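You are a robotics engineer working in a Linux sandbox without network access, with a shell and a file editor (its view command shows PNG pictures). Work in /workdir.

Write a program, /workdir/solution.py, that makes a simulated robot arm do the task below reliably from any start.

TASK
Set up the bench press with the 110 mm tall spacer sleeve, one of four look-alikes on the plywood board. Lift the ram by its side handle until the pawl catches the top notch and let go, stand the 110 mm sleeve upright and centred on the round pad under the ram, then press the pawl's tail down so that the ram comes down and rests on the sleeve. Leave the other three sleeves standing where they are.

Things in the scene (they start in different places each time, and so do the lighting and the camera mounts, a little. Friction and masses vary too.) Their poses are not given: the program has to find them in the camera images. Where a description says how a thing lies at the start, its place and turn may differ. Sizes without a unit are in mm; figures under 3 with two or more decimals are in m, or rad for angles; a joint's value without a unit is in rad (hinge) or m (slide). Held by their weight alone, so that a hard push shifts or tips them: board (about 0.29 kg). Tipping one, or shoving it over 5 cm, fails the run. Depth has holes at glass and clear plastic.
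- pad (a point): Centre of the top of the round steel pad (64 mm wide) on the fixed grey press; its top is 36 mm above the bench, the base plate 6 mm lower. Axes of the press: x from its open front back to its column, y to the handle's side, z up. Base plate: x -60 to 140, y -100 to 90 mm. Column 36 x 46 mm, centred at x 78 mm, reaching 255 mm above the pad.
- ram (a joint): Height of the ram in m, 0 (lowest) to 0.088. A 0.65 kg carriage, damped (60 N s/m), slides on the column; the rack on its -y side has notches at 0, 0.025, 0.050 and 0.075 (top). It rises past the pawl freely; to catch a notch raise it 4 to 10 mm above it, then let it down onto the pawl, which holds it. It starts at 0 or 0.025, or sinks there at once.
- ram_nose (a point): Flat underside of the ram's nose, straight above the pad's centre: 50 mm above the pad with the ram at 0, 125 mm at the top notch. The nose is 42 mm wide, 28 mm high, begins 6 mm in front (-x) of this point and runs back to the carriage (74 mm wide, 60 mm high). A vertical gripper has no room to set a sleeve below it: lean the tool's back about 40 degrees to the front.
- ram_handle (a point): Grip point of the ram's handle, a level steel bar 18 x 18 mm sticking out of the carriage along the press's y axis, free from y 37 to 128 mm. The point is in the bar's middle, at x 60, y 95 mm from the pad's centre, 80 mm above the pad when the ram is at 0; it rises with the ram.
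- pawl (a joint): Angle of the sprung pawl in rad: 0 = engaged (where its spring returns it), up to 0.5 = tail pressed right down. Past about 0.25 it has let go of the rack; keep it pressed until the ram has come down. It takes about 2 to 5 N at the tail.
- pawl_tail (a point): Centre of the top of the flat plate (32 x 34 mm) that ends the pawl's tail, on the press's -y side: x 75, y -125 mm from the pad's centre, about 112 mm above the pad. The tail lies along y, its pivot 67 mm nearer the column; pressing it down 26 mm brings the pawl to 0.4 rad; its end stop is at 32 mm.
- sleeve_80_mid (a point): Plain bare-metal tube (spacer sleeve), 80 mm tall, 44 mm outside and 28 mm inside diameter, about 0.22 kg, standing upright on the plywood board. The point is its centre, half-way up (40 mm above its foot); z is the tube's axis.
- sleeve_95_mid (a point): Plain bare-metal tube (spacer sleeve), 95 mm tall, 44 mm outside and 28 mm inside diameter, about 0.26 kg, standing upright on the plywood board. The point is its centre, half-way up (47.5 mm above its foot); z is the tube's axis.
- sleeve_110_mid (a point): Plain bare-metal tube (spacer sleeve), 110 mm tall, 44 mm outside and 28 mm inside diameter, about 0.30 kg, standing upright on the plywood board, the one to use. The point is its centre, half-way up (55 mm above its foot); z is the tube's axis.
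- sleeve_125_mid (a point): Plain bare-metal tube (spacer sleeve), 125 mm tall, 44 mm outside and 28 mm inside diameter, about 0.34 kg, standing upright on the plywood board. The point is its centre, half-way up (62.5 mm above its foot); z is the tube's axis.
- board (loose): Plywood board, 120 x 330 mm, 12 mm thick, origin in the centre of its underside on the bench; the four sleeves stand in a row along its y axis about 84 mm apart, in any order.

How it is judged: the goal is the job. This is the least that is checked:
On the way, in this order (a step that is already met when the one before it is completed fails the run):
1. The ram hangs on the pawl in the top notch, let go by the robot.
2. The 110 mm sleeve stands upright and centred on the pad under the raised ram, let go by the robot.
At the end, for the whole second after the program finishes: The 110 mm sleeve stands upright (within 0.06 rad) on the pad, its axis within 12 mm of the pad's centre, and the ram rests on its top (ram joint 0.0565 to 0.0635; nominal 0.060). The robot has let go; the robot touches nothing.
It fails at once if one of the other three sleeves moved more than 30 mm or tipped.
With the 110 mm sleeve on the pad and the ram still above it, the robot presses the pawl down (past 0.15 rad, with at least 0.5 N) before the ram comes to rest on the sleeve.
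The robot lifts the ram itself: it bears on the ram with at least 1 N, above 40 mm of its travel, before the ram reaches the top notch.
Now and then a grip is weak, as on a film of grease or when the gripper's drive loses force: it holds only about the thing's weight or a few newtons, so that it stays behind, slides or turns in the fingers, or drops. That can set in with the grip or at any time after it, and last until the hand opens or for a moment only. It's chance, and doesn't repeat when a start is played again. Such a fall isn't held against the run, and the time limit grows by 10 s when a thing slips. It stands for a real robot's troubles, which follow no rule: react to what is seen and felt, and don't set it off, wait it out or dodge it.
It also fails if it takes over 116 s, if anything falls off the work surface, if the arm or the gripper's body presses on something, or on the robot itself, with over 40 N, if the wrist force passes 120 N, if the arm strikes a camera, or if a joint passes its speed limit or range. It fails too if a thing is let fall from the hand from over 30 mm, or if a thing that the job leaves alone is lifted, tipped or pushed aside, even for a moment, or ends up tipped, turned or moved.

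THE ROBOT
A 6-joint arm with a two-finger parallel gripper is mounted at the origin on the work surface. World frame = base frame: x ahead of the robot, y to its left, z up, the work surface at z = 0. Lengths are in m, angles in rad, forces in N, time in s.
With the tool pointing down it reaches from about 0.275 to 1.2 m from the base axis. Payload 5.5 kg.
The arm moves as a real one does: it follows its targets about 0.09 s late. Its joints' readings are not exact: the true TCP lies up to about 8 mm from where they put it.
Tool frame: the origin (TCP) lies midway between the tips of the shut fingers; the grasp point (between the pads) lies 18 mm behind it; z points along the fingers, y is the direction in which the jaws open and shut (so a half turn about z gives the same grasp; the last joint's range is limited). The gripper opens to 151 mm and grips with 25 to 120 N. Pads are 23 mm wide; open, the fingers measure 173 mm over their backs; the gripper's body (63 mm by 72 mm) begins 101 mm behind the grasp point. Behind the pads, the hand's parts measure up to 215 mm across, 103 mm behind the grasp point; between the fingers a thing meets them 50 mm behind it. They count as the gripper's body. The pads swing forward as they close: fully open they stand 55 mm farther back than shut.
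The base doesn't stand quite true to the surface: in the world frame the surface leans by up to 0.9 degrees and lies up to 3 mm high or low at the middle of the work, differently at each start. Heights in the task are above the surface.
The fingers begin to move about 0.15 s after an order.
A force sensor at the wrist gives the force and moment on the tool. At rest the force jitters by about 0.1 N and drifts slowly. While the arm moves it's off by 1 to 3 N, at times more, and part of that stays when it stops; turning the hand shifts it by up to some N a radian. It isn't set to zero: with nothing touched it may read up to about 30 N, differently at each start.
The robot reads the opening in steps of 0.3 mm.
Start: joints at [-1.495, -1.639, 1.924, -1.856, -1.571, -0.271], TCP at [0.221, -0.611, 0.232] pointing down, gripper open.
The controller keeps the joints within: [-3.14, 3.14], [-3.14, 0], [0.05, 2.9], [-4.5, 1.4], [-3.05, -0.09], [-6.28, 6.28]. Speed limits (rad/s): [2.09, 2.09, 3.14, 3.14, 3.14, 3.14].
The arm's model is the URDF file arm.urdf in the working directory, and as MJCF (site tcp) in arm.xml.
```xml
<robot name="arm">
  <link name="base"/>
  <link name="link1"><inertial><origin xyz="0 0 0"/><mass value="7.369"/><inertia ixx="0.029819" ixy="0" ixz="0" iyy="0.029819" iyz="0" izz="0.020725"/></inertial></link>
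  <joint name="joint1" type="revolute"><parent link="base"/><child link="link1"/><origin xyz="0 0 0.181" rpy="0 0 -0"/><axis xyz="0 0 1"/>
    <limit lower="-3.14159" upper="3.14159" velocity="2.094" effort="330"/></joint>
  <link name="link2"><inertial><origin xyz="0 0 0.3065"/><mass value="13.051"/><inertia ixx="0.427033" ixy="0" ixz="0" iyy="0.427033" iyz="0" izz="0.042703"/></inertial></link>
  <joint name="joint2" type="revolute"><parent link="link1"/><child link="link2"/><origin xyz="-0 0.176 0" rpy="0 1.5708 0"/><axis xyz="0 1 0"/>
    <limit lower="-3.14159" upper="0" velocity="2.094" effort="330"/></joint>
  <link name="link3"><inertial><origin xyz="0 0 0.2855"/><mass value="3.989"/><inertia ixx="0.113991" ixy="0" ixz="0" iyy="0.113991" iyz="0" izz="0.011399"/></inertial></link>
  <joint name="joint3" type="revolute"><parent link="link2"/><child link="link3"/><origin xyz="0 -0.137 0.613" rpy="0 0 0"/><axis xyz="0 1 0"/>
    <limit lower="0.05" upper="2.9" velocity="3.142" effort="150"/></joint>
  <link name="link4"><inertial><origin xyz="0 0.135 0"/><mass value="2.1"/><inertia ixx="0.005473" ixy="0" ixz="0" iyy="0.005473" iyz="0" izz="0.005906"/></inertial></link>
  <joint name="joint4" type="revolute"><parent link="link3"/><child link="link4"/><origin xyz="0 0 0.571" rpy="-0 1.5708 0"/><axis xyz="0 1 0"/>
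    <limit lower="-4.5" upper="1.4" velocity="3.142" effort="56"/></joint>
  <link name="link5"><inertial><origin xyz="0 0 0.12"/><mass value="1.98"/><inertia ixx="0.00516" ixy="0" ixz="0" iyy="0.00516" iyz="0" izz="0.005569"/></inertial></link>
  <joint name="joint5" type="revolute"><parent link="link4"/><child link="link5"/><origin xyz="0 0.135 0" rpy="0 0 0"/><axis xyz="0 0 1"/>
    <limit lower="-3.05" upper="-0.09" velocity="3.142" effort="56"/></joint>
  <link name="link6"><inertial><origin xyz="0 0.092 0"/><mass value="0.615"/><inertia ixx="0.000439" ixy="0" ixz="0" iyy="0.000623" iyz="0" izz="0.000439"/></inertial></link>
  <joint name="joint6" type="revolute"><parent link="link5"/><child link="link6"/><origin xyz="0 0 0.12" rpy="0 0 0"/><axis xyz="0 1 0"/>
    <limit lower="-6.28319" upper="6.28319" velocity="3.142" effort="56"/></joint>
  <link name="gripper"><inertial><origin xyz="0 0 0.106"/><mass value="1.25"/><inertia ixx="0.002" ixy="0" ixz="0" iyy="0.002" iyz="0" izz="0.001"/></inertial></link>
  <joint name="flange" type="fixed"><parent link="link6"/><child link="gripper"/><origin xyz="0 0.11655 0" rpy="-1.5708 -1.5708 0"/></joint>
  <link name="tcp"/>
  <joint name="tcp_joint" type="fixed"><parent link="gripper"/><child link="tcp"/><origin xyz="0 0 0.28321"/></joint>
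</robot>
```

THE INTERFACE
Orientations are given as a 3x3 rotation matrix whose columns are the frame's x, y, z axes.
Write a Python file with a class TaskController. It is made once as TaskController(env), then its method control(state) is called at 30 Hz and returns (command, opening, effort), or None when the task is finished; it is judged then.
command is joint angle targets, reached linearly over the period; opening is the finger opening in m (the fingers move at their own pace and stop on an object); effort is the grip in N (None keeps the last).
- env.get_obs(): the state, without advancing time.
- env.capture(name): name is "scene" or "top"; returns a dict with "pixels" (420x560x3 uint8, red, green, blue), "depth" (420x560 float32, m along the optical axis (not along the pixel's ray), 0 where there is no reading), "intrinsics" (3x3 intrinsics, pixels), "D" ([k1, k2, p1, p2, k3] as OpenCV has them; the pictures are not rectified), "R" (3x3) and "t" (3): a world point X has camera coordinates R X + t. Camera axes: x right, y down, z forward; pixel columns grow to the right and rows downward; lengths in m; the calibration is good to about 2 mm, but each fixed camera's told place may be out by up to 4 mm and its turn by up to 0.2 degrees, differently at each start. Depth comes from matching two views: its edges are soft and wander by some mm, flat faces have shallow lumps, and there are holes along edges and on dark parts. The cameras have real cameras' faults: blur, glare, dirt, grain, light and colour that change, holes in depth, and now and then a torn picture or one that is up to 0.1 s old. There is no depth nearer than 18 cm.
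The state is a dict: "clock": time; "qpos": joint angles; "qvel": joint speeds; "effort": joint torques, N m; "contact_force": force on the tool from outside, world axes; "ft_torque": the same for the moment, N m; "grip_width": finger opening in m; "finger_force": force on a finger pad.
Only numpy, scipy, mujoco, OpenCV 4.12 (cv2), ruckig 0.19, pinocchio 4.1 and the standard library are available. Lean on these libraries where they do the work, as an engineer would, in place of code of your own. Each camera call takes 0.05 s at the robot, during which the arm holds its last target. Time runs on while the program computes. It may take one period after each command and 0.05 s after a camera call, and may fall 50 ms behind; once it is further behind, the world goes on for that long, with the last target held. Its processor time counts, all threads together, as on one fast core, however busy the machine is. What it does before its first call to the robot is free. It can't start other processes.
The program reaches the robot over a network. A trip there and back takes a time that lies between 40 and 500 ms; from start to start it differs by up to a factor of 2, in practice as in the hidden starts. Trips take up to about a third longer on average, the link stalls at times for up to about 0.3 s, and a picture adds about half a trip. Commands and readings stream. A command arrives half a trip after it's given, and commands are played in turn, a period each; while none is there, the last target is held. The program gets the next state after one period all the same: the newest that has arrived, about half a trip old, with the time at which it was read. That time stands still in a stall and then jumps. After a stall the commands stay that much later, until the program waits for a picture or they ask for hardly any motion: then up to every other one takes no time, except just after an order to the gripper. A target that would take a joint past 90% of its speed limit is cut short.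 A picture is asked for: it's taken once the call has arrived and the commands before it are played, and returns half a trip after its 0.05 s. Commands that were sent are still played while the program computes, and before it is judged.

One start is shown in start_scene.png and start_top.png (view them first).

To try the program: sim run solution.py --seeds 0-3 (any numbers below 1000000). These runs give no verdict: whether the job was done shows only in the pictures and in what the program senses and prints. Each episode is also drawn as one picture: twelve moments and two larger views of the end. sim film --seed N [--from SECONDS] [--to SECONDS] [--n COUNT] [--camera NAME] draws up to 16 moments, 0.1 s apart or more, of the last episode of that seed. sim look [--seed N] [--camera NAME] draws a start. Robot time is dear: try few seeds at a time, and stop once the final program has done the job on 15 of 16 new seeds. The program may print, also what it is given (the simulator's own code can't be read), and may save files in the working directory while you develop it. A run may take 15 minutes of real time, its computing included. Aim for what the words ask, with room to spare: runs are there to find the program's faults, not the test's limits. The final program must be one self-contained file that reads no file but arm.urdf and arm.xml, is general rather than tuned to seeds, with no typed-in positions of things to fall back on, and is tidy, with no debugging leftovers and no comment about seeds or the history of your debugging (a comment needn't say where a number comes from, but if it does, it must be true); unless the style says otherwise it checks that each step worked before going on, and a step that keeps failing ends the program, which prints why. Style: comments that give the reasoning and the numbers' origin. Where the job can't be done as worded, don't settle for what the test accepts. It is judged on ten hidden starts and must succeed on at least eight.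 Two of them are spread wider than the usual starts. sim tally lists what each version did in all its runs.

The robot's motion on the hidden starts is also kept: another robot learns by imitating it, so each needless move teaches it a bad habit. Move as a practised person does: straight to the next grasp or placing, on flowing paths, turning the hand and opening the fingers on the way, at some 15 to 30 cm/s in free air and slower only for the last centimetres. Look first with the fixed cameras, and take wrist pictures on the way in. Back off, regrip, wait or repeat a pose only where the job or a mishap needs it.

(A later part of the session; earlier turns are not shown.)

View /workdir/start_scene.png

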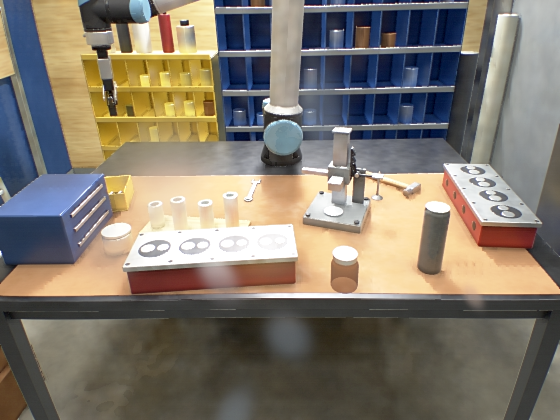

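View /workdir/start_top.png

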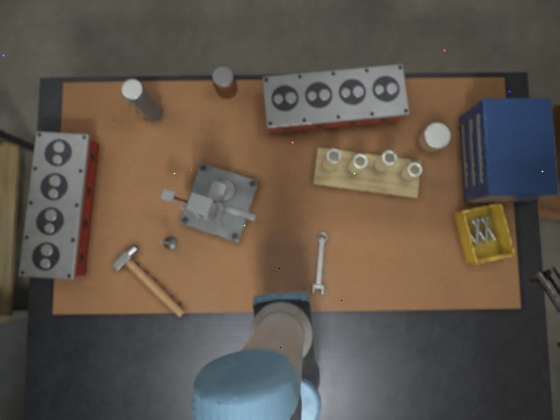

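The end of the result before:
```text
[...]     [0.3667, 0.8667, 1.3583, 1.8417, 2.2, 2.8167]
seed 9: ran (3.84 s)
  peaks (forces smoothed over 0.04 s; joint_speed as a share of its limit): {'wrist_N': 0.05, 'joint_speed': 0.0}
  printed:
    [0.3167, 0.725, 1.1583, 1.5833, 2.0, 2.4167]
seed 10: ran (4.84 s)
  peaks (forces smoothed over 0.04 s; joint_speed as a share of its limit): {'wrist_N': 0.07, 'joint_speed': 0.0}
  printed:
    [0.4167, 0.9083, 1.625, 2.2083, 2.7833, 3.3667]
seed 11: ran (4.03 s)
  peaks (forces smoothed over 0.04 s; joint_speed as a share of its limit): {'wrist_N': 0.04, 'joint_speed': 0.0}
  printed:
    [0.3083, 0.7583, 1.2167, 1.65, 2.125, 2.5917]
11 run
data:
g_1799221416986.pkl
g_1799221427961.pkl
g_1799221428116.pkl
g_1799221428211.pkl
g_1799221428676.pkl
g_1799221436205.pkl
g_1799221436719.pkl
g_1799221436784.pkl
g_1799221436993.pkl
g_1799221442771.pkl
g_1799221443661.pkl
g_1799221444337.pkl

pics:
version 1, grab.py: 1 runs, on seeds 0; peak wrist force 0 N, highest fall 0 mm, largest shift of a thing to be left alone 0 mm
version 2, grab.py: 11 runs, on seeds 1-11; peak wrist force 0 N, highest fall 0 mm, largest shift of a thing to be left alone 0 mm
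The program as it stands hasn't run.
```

```bash
cd /workdir; cat > v1.py <<'E'
import pickle,glob,numpy as np,cv2
np.set_printoptions(precision=4,suppress=True)
fs=sorted(glob.glob('data/g_*.pkl'))
T=[];S=[]
for f in fs:
    d=pickle.load(open(f,'rb'))
    t,s=d['caps'][0],d['caps'][1]
    print(f,[round(c['clock'],2) for c in d['caps']][:1], -t['R'].T@t['t'], -s['R'].T@s['t'],t['intrinsics'][0,0],s['intrinsics'][0,0],t['D'],s['D'])
    T.append(t['pixels'][:,:,::-1]);S.append(s['pixels'][:,:,::-1])
print(t['intrinsics'],t['R'],s['R'])
for n,L in(('T',T),('S',S)):
    cv2.imwrite(f'pics/{n}.png',np.vstack([np.hstack(L[i:i+3]) for i in range(0,12,3)]))
E
python3 v1.py
```

View /workdir/pics/T.png

View /workdir/pics/S.png

```text
data/g_1799221416986.pkl [0.44] [0.37   0.0137 1.2741] [1.7662 0.0367 0.7179] 403.42750000000007 415.0125 [ 0.0076 -0.0499 -0.0001 -0.0005  0.0331] [ 0.16 -0.22  0.    0.    0.  ]
data/g_1799221427961.pkl [0.33] [0.3643 0.0035 1.2528] [1.7373 0.0599 0.715 ] 403.42750000000007 415.0125 [ 0.0076 -0.0499 -0.0001 -0.0005  0.0331] [ 0.16 -0.22  0.    0.    0.  ]
data/g_1799221428116.pkl [0.38] [0.3871 0.0453 1.2564] [1.7581 0.0635 0.7021] 403.42750000000007 415.0125 [ 0.0076 -0.0499 -0.0001 -0.0005  0.0331] [ 0.16 -0.22  0.    0.    0.  ]
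data/g_1799221428211.pkl [0.47] [0.3776 0.0074 1.2831] [1.7448 0.0636 0.7289] 403.42750000000007 415.0125 [ 0.0076 -0.0499 -0.0001 -0.0005  0.0331] [ 0.16 -0.22  0.    0.    0.  ]
data/g_1799221428676.pkl [0.38] [0.3991 0.0188 1.2836] [1.7854 0.0598 0.6967] 403.42750000000007 415.0125 [ 0.0076 -0.0499 -0.0001 -0.0005  0.0331] [ 0.16 -0.22  0.    0.    0.  ]
data/g_1799221436205.pkl [0.42] [0.3804 0.0251 1.2558] [1.7753 0.0672 0.7096] 403.42750000000007 415.0125 [ 0.0076 -0.0499 -0.0001 -0.0005  0.0331] [ 0.16 -0.22  0.    0.    0.  ]
data/g_1799221436719.pkl [0.49] [0.348  0.0092 1.2631] [1.7368 0.039  0.7021] 403.42750000000007 415.0125 [ 0.0076 -0.0499 -0.0001 -0.0005  0.0331] [ 0.16 -0.22  0.    0.    0.  ]
data/g_1799221436784.pkl [0.52] [0.3747 0.0074 1.2857] [1.7774 0.0535 0.712 ] 403.42750000000007 415.0125 [ 0.0076 -0.0499 -0.0001 -0.0005  0.0331] [ 0.16 -0.22  0.    0.    0.  ]
data/g_1799221436993.pkl [0.37] [0.3772 0.041  1.2881] [1.768  0.0815 0.7039] 403.42750000000007 415.0125 [ 0.0076 -0.0499 -0.0001 -0.0005  0.0331] [ 0.16 -0.22  0.    0.    0.  ]
data/g_1799221442771.pkl [0.32] [0.3968 0.0248 1.2713] [1.7456 0.0655 0.7063] 403.42750000000007 415.0125 [ 0.0076 -0.0499 -0.0001 -0.0005  0.0331] [ 0.16 -0.22  0.    0.    0.  ]
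data/g_1799221443661.pkl [0.31] [0.3754 0.0319 1.285 ] [1.744  0.0607 0.7293] 403.42750000000007 415.0125 [ 0.0076 -0.0499 -0.0001 -0.0005  0.0331] [ 0.16 -0.22  0.    0.    0.  ]
data/g_1799221444337.pkl [0.42] [0.3797 0.0112 1.2782] [1.7838 0.0503 0.6821] 403.42750000000007 415.0125 [ 0.0076 -0.0499 -0.0001 -0.0005  0.0331] [ 0.16 -0.22  0.    0.    0.  ]
[[403.4275   0.     281.775 ]
 [  0.     403.2992 209.2258]
 [  0.       0.       1.    ]] [[-0.0293 -0.9989 -0.0378]
 [-0.9938  0.0331 -0.1061]
 [ 0.1072  0.0344 -0.9936]] [[-0.0429  0.9985  0.0336]
 [ 0.4087  0.0482 -0.9114]
 [-0.9116 -0.0253 -0.4102]]
```

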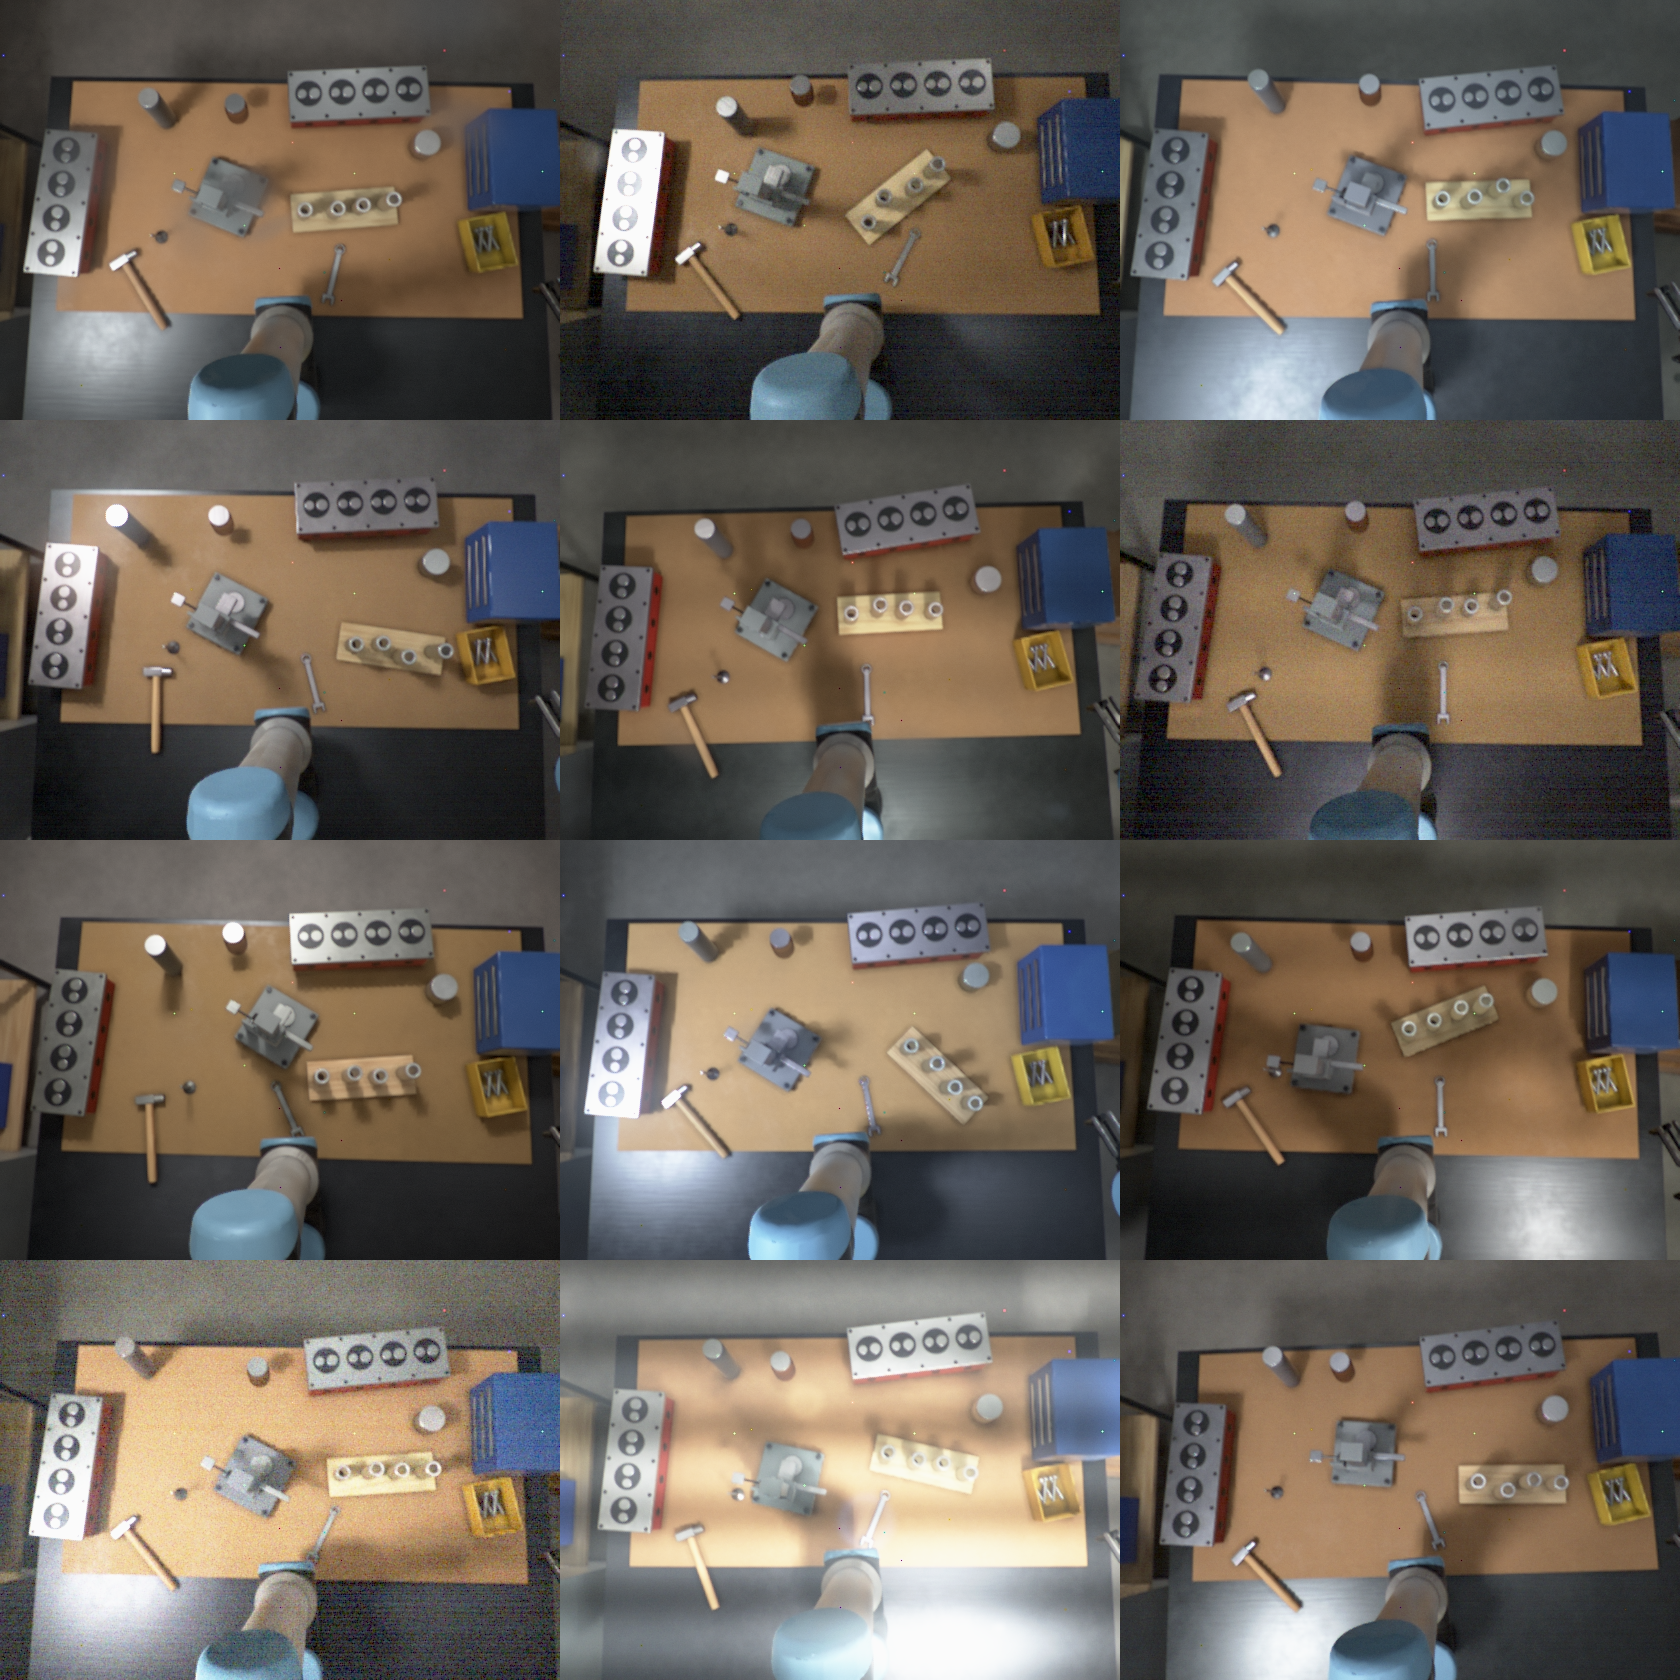

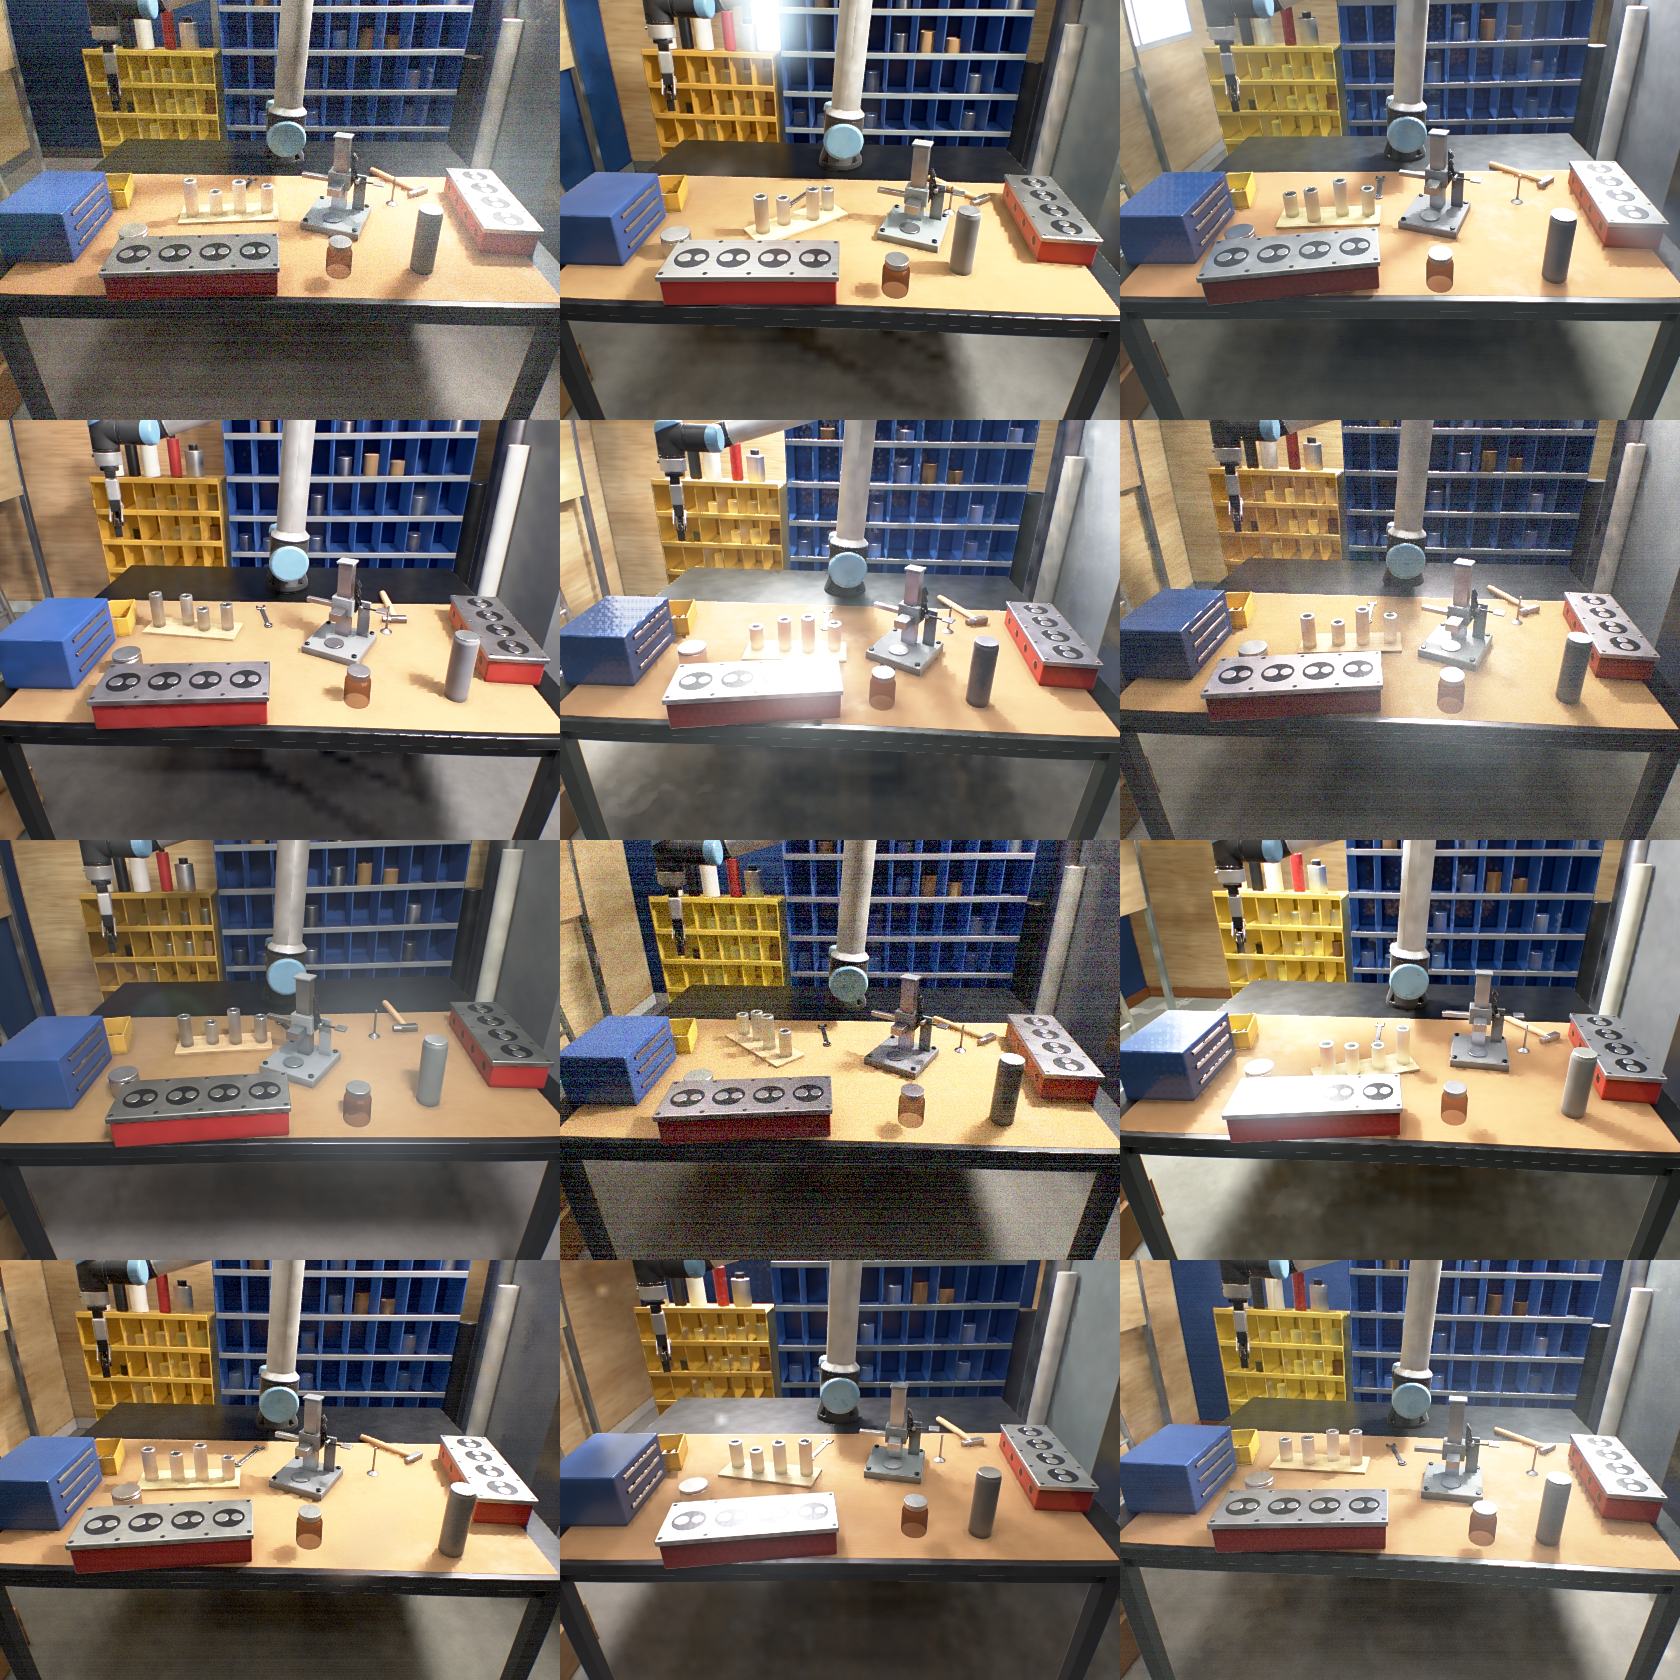

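```bash
cd /workdir; cat > lib.py <<'E'
import pickle,glob,numpy as np,cv2
np.set_printoptions(precision=4,suppress=True,linewidth=160)
fs=sorted(glob.glob('data/g_*.pkl'))
def load(i): return pickle.load(open(fs[i],'rb'))['caps']
def cloud(c,depth=None):
    d=c['depth'] if depth is None else depth
    v,u=np.mgrid[:420,:560]
    n=cv2.undistortPoints(np.stack([u,v],-1).reshape(-1,1,2).astype(np.float64),c['intrinsics'],np.array(c['D'])).reshape(420,560,2)
    P=np.dstack([n,np.ones((420,560))])*d[...,None]
    W=(P-c['t'])@c['R']; W[d<=0]=np.nan
    return W
def hcol(z,lo=-0.01,hi=0.3):
    im=cv2.applyColorMap(np.clip((np.nan_to_num(z)-lo)/(hi-lo)*255,0,255).astype(np.uint8),cv2.COLORMAP_TURBO); im[np.isnan(z)]=0; return im
E
cat > v2.py <<'E'
from lib import *
C=load(0)
rows=[]
for k,(y0,y1,x0,x1) in ((0,(135,255,160,420)),(1,(125,245,150,410))):
    c=C[k]; W=cloud(c)
    rows.append(cv2.resize(c['pixels'][y0:y1,x0:x1,::-1],None,fx=5,fy=5,interpolation=cv2.INTER_CUBIC))
    rows.append(cv2.resize(hcol(W[y0:y1,x0:x1,2]),None,fx=5,fy=5,interpolation=cv2.INTER_NEAREST))
cv2.imwrite('pics/a.png',np.vstack(rows[:2]));cv2.imwrite('pics/b.png',np.vstack(rows[2:]))
for k in (0,1):
    a,b=C[k]['depth'],C[k+2]['depth']; m=(a>0)&(b>0)&(a<1.6)
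    print(np.percentile(np.abs(a-b)[m],[50,75,90,99]))
E
python3 v2.py
```

View /workdir/pics/a.png

View /workdir/pics/b.png

```text
[0.0029 0.0051 0.0076 0.015 ]
[0.0035 0.0063 0.0098 0.0204]
```

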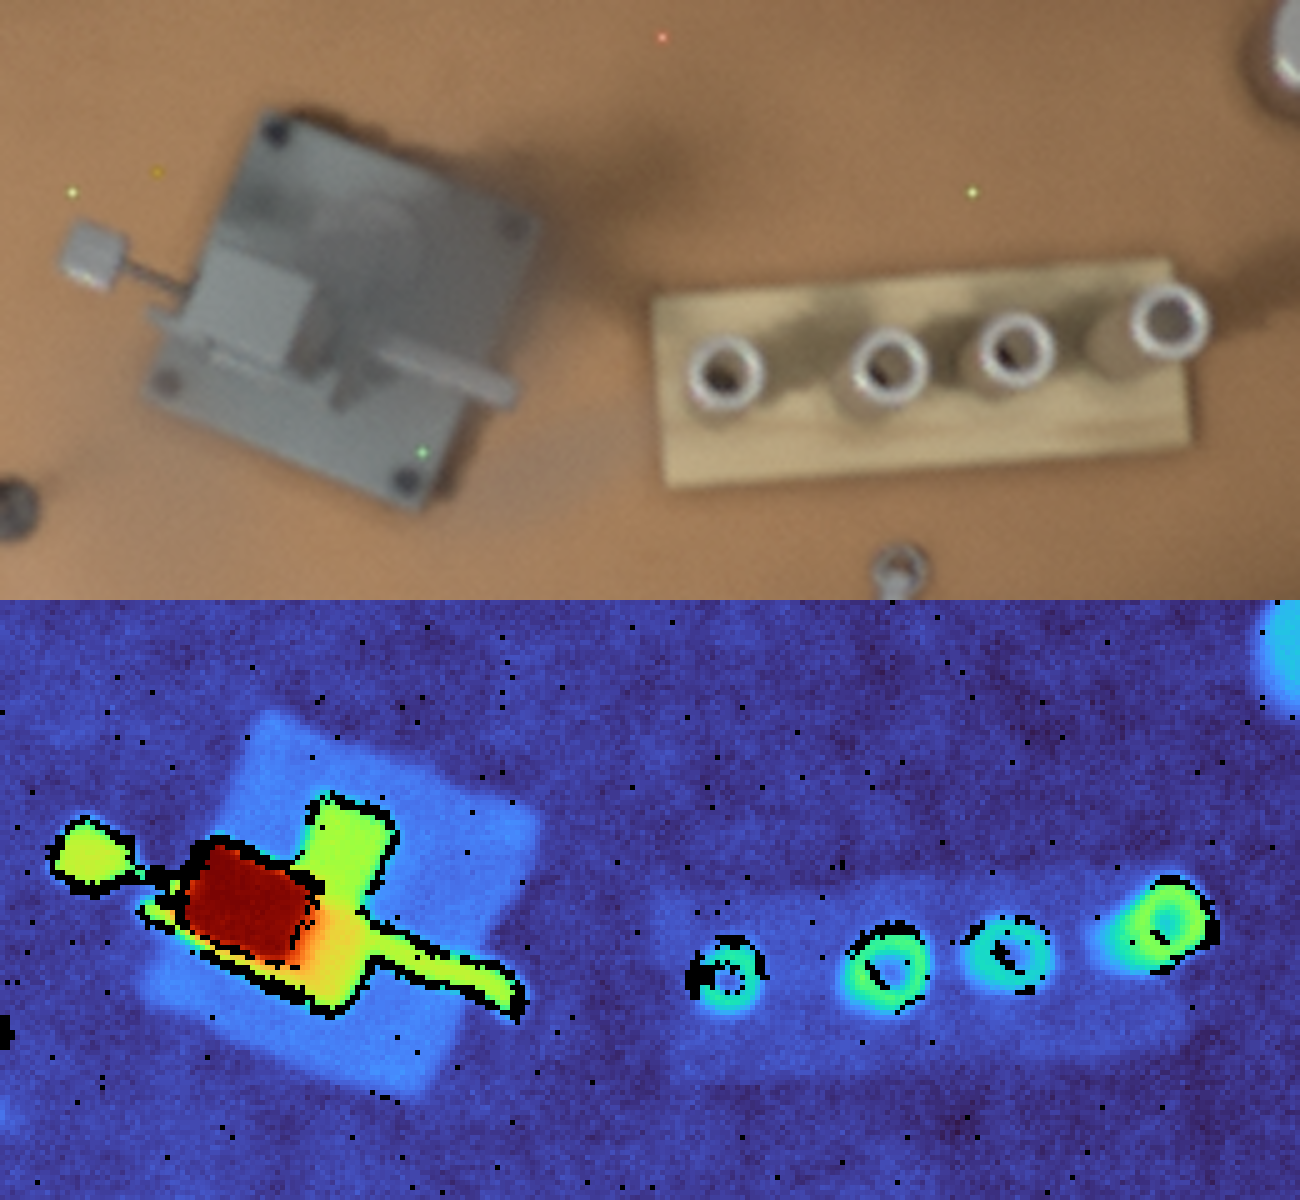

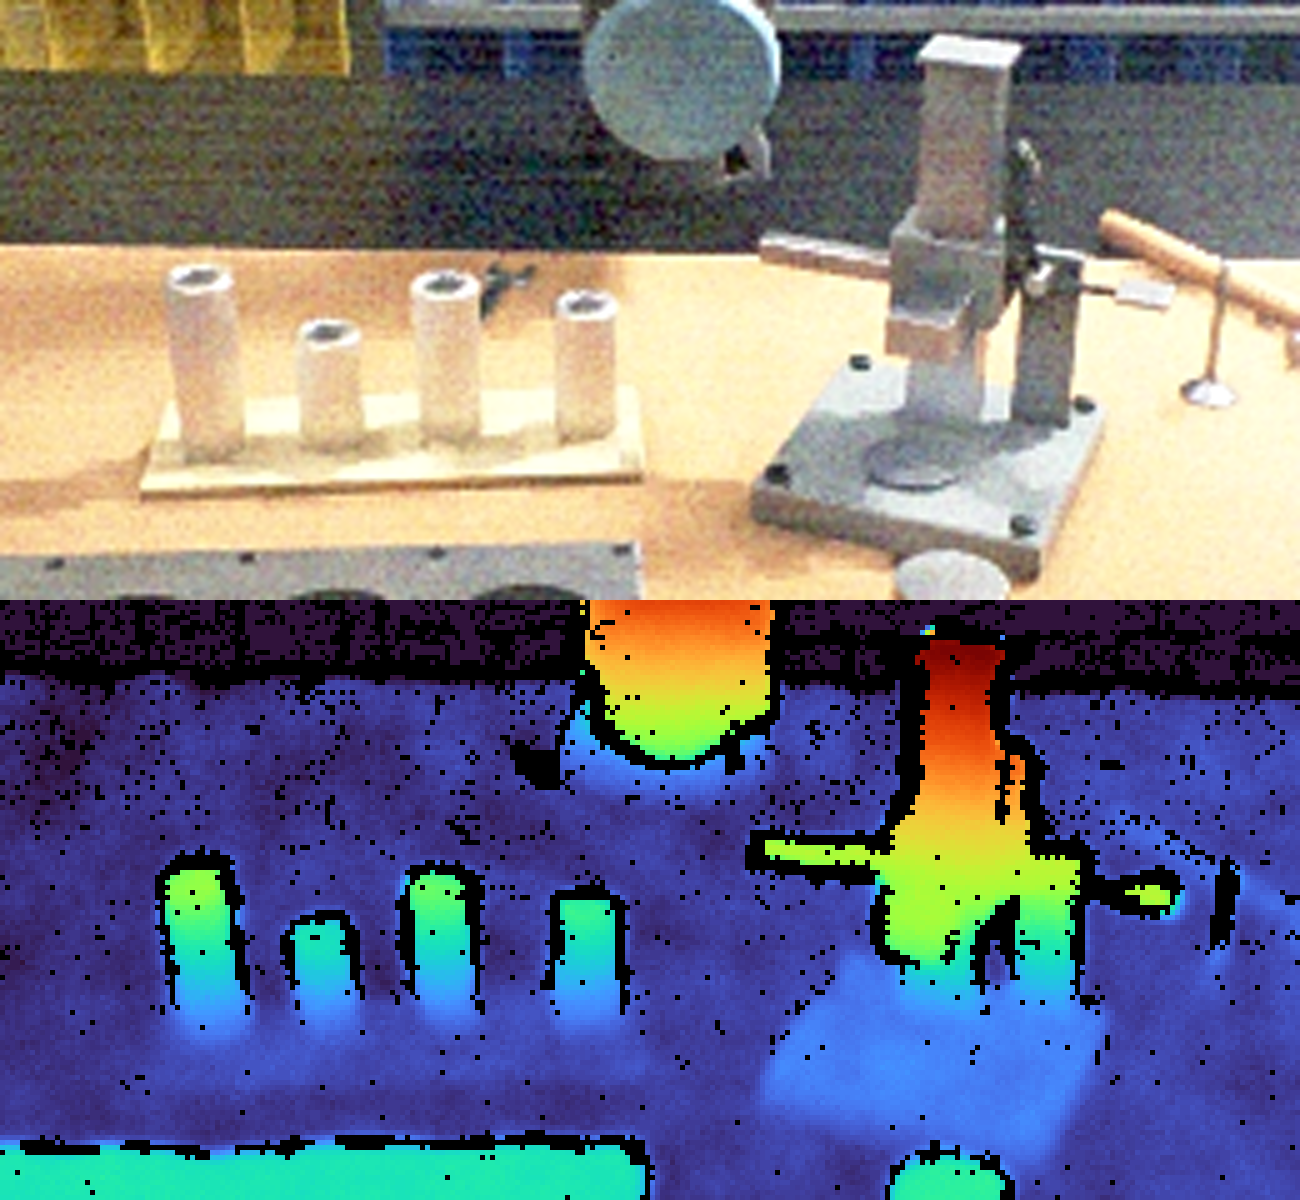

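```bash
cd /workdir; cat > v3.py <<'E'
from lib import *
from scipy import ndimage as ni
def plane(W):
    P=W[::3,::3].reshape(-1,3); P=P[np.isfinite(P[:,0])]
    P=P[(P[:,0]>0.25)&(P[:,0]<0.9)&(abs(P[:,1])<0.6)]
    A=np.c_[P[:,0]-0.55,P[:,1],np.ones(len(P))]; c=np.zeros(3)
    for tol in (.025,.015,.008,.006,.006):
        m=abs(P[:,2]-A@c)<tol; c=np.linalg.lstsq(A[m],P[m,2],rcond=None)[0]
    return c
for i in range(12):
    C=load(i); print(i,[np.round(plane(cloud(c))*1000,1) for c in C[:4]])
C=load(3); rows=[]
for k in (0,1):
    r=[]
    for j in (0,2,4):
        W=cloud(C[k+j]); c=plane(W)
        h=W[...,2]-c[0]*(W[...,0]-.55)-c[1]*W[...,1]-c[2]
        r.append(hcol(h,-.015,.015))
    rows.append(np.hstack(r))
cv2.imwrite('pics/a.png',np.vstack(rows))
E
python3 v3.py; sim look --seed 3 --camera foo; sim look --seed 3; ls . pics
```

View /workdir/pics/a.png

```text
0 [array([-2.1,  7.7,  8. ]), array([-3.9,  8.7,  7.9]), array([-2.6,  7.5,  8.1]), array([-4.2, 10.7,  7.8])]
1 [array([ 2.2, 11.3,  3. ]), array([-2.3, 13.6, -0.4]), array([ 2.9, 11.3,  3. ]), array([ 0. , 13. , -0.9])]
2 [array([-11. ,   1.3,  -8.5]), array([-13.2,  -0.4,  -2. ]), array([-11.9,   1.9,  -8.5]), array([-12. ,  -1. ,  -2.1])]
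3 [array([13.7,  0.1, -4.7]), array([16. ,  1.2,  0.1]), array([12.9,  0.6, -4.9]), array([13.6,  2. ,  0.4])]
4 [array([-9.7, -2.5, -2.5]), array([-10. ,  -4.8,   8.7]), array([-9.6, -2.1, -2.5]), array([-9.7, -3.8,  8.7])]
5 [array([-9.7,  0.6,  1.1]), array([-11.3,   2.8,   2.6]), array([-10.5,   0.6,   1.4]), array([-10.1,   2.1,   2.7])]
6 [array([ 8.1, 11.3,  1.5]), array([ 2.2, 12.9,  8. ]), array([ 8.5, 11.5,  1.5]), array([ 1.5, 12.4,  8. ])]
7 [array([-1.2, 12.6, -3. ]), array([-3. , 11.2,  2.7]), array([-0.5, 12.7, -3.2]), array([-1.9, 10.3,  2.2])]
8 [array([-5.6, -2.8,  0.7]), array([-5.5, -4.1, -2.2]), array([-5.6, -2.5,  0.8]), array([-4.4, -3.9, -2.1])]
9 [array([-10.9,  -7.3,  -2. ]), array([-10.9,  -4.1,   5.5]), array([-10.9,  -6.6,  -2.1]), array([-11.1,  -4.3,   5.6])]
10 [array([ 3. , -4.9, -4.2]), array([-0.2, -5.7,  1.1]), array([ 3.6, -4.8, -4.3]), array([ 0.5, -5.5,  1.2])]
11 [array([-12.6,   8.9,   3.3]), array([-9.1,  7.1, -0.2]), array([-12.9,   8.9,   3.2]), array([-11.2,   6.8,   0.4])]
picture: /workdir/pics/look_2.png
.:
arm.urdf
arm.xml
data
grab.py
lib.py
pics
start_scene.png
start_top.png
v1.py
v2.py
v3.py

pics:
S.png
T.png
a.png
b.png
look_2.png
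refused: cameras: scene, top
```

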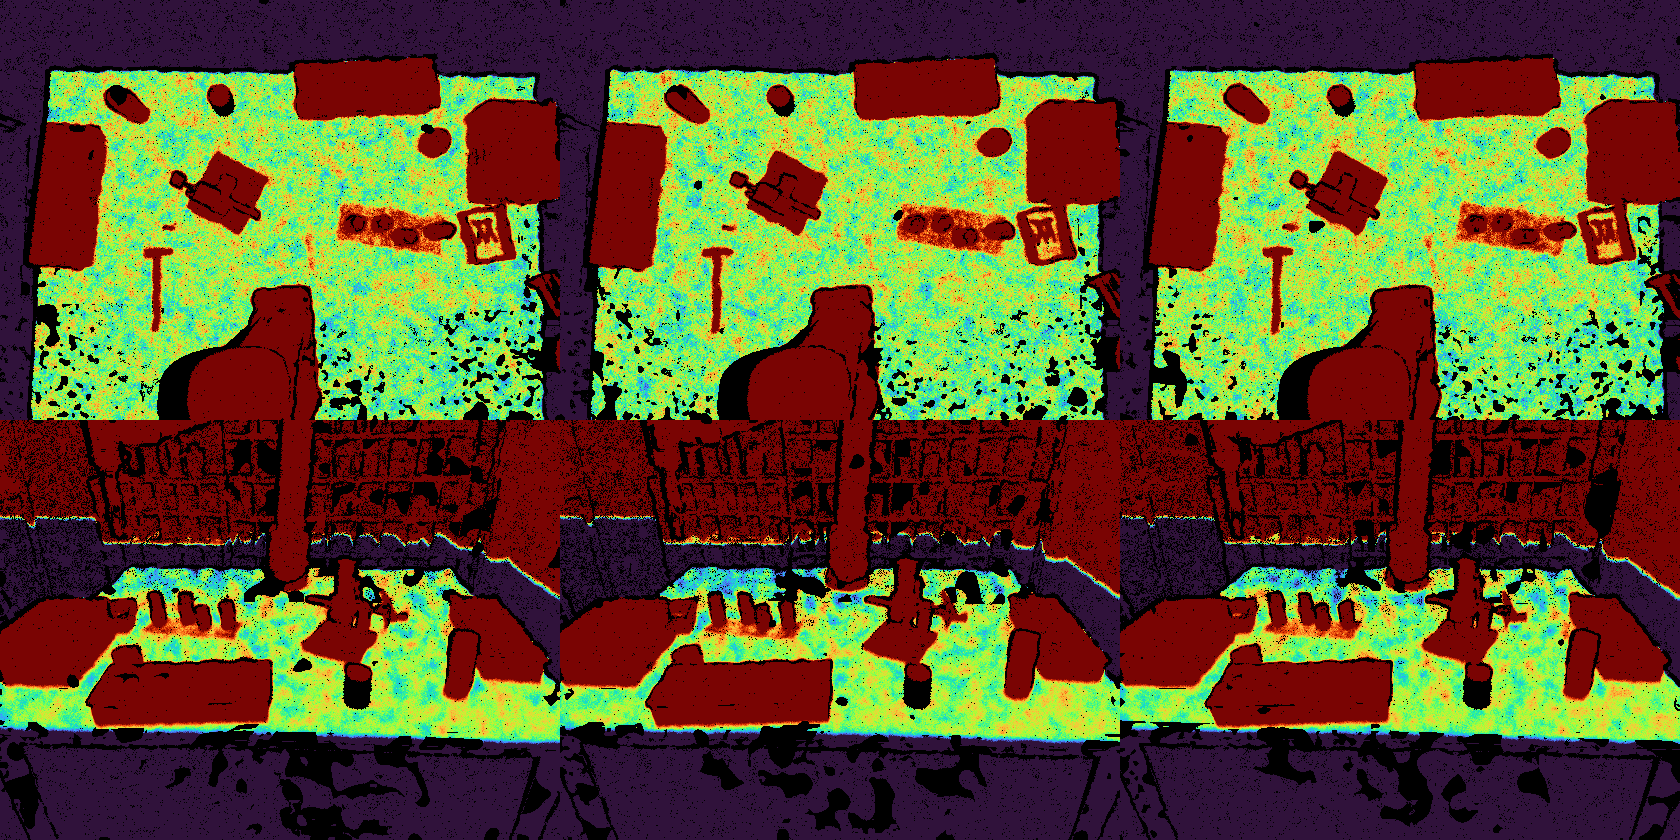

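```bash
cd /workdir; cat >> lib.py <<'E'
def plane(W):
    P=W[::3,::3].reshape(-1,3); P=P[np.isfinite(P[:,0])]
    P=P[(P[:,0]>0.25)&(P[:,0]<0.9)&(abs(P[:,1])<0.6)]
    A=np.c_[P[:,0],P[:,1],np.ones(len(P))]; c=np.zeros(3)
    for tol in (.025,.015,.008,.006,.006):
        m=abs(P[:,2]-A@c)<tol; c=np.linalg.lstsq(A[m],P[m,2],rcond=None)[0]
    return c
E
cat > v4.py <<'E'
from lib import *
from scipy.optimize import least_squares
from scipy.spatial.transform import Rotation as Ro
def level(c):
    W=cloud(c); p=plane(W); n=np.array([-p[0],-p[1],1]); n/=np.linalg.norm(n)
    R=Ro.from_rotvec(np.cross([0,0,1],n)).as_matrix()
    return (W-[0,0,p[2]])@R, R, p[2]
def boxes(r): 
    return np.array([[-60,140,-100,90,-36,-6],[60,96,-23,23,-6,255],[48,108,-37,37,50+r,110+r],[-6,48,-21,21,50+r,78+r],[51,69,37,128,71+r,89+r],[59,91,-142,-108,108,112]])/1000
def sdf(P,B):
    c=(B[:,0::2]+B[:,1::2])/2;h=(B[:,1::2]-B[:,0::2])/2
    q=abs(P[:,None]-c)-h
    return np.minimum((np.linalg.norm(np.maximum(q,0),axis=2)+np.minimum(q.max(2),0)).min(1),P[:,2]+.036)
def loc(P,x): return (P-[x[0],x[1],.036])@Ro.from_euler('z',x[2]).as_matrix()
acc={0:[],1:[]}; poses={}
for i in range(12):
    C=load(i); Ws=[level(c)[0].reshape(-1,3) for c in C[:6]]
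    P=Ws[0]; m=(P[:,2]>.27)&(P[:,2]<.32)&(P[:,0]>.25)&(abs(P[:,1])<.6); c=np.median(P[m],0)
    near=lambda P:P[(np.hypot(*(P[:,:2]-c[:2]).T)<.19)]
    Q=near(P); Q=Q[Q[:,2]>.018][::3]
    best=min((np.minimum(abs(sdf(loc(Q,x),boxes(r))),.01).mean(),r,x) for r in(0,25) for a in np.arange(0,6.28,.1) for x in [(c[0]-.078*np.cos(a),c[1]-.078*np.sin(a),a)])
    r=best[1]; xs=[]
    for k in range(6):
        Q=near(Ws[k])
        x=least_squares(lambda x:sdf(loc(Q,x),boxes(r)),best[2],loss='cauchy',f_scale=.004,x_scale=[1,1,10]).x; xs.append(x)
    xs=np.array(xs); print(i,r,xs[0::2].mean(0),'scene-top',(xs[1::2].mean(0)-xs[0::2].mean(0))*1000,xs[0::2].std(0)*1000,xs[1::2].std(0)*1000)
    poses[i]=(r,xs[0::2].mean(0),xs[1::2].mean(0))
    for k in range(6):
        if r==25: acc[k%2].append(loc(near(Ws[k]),xs[k%2::2].mean(0)))
pickle.dump(poses,open('data/poses.pkl','wb'))
rows=[]
for k in (0,1):
    A=np.vstack(acc[k])*1000; A=A[A[:,2]>5]; row=[]
    for a,b,o in((0,1,(-100,-160)),(0,2,(-100,-40)),(1,2,(-160,-40))):
        H=np.histogram2d(A[:,b],A[:,a],bins=[np.arange(321)+o[1],np.arange(321)+o[0]])[0]
        im=cv2.cvtColor(cv2.resize(np.clip(np.sqrt(H)*70,0,255).astype(np.uint8),None,fx=2,fy=2,interpolation=0),cv2.COLOR_GRAY2BGR)
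        for B in boxes(25)*1000: cv2.rectangle(im,(int(2*(B[2*a]-o[0])),int(2*(B[2*b]-o[1]))),(int(2*(B[2*a+1]-o[0])),int(2*(B[2*b+1]-o[1]))),(0,0,255),1)
        row.append(im[::-1])
    rows.append(np.hstack(row))
cv2.imwrite('pics/a.png',np.vstack(rows))
E
python3 v4.py
```

View /workdir/pics/a.png

View /workdir/pics/look_2.png

```text
0 25 [0.5873 0.1772 2.7814] scene-top [ -0.6233  -1.1613 -30.6348] [0.3649 0.455  7.3474] [0.1626 1.3614 2.1183]
1 0 [0.6125 0.246  2.8017] scene-top [-12.5255   0.059  -41.5843] [0.1345 0.4146 5.4647] [0.2566 0.7588 4.3151]
2 25 [0.599  0.1039 2.7915] scene-top [ 1.8292 -5.388  -0.9158] [0.4157 0.4981 4.0173] [0.5067 0.8014 8.0757]
3 25 [0.5748 0.1745 2.6979] scene-top [ -0.6541  -0.1656 -39.9341] [0.4448 0.4927 8.1353] [0.6684 0.7169 4.9373]
4 25 [0.6007 0.1979 2.6116] scene-top [ -3.8633  -2.5549 -37.6211] [ 1.4575  0.3294 12.893 ] [0.1548 0.1332 4.8513]
5 0 [0.6254 0.1791 2.7403] scene-top [ -4.7181  -4.4641 -29.4633] [0.4603 0.214  4.1983] [0.5022 0.7168 4.7465]
6 25 [0.6223 0.042  2.6365] scene-top [  2.139    0.8275 -47.7405] [0.3354 0.3904 0.2027] [0.1294 0.3068 0.6036]
7 25 [0.5395 0.1885 2.5834] scene-top [-0.1972 -5.2537  9.6203] [1.0098 0.4567 9.4628] [0.1476 0.7474 7.4476]
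8 25 [0.5198 0.2625 3.0707] scene-top [  3.409    2.857  -37.0856] [0.1204 0.0652 4.4932] [0.8889 1.1465 7.0128]
9 25 [0.54   0.1019 2.6692] scene-top [ 1.0685 -1.6003  1.4457] [ 1.3332  0.7804 16.2867] [ 0.2979  1.032  14.1648]
10 0 [0.5017 0.2043 2.9277] scene-top [ 3.0762 -2.2893 -4.0588] [0.3322 0.6413 3.9117] [ 0.4691  1.0106 11.7218]
11 0 [0.6117 0.1646 3.035 ] scene-top [  0.3321   6.5659 -36.7148] [0.595  0.5259 9.596 ] [0.1487 0.507  8.6135]
```

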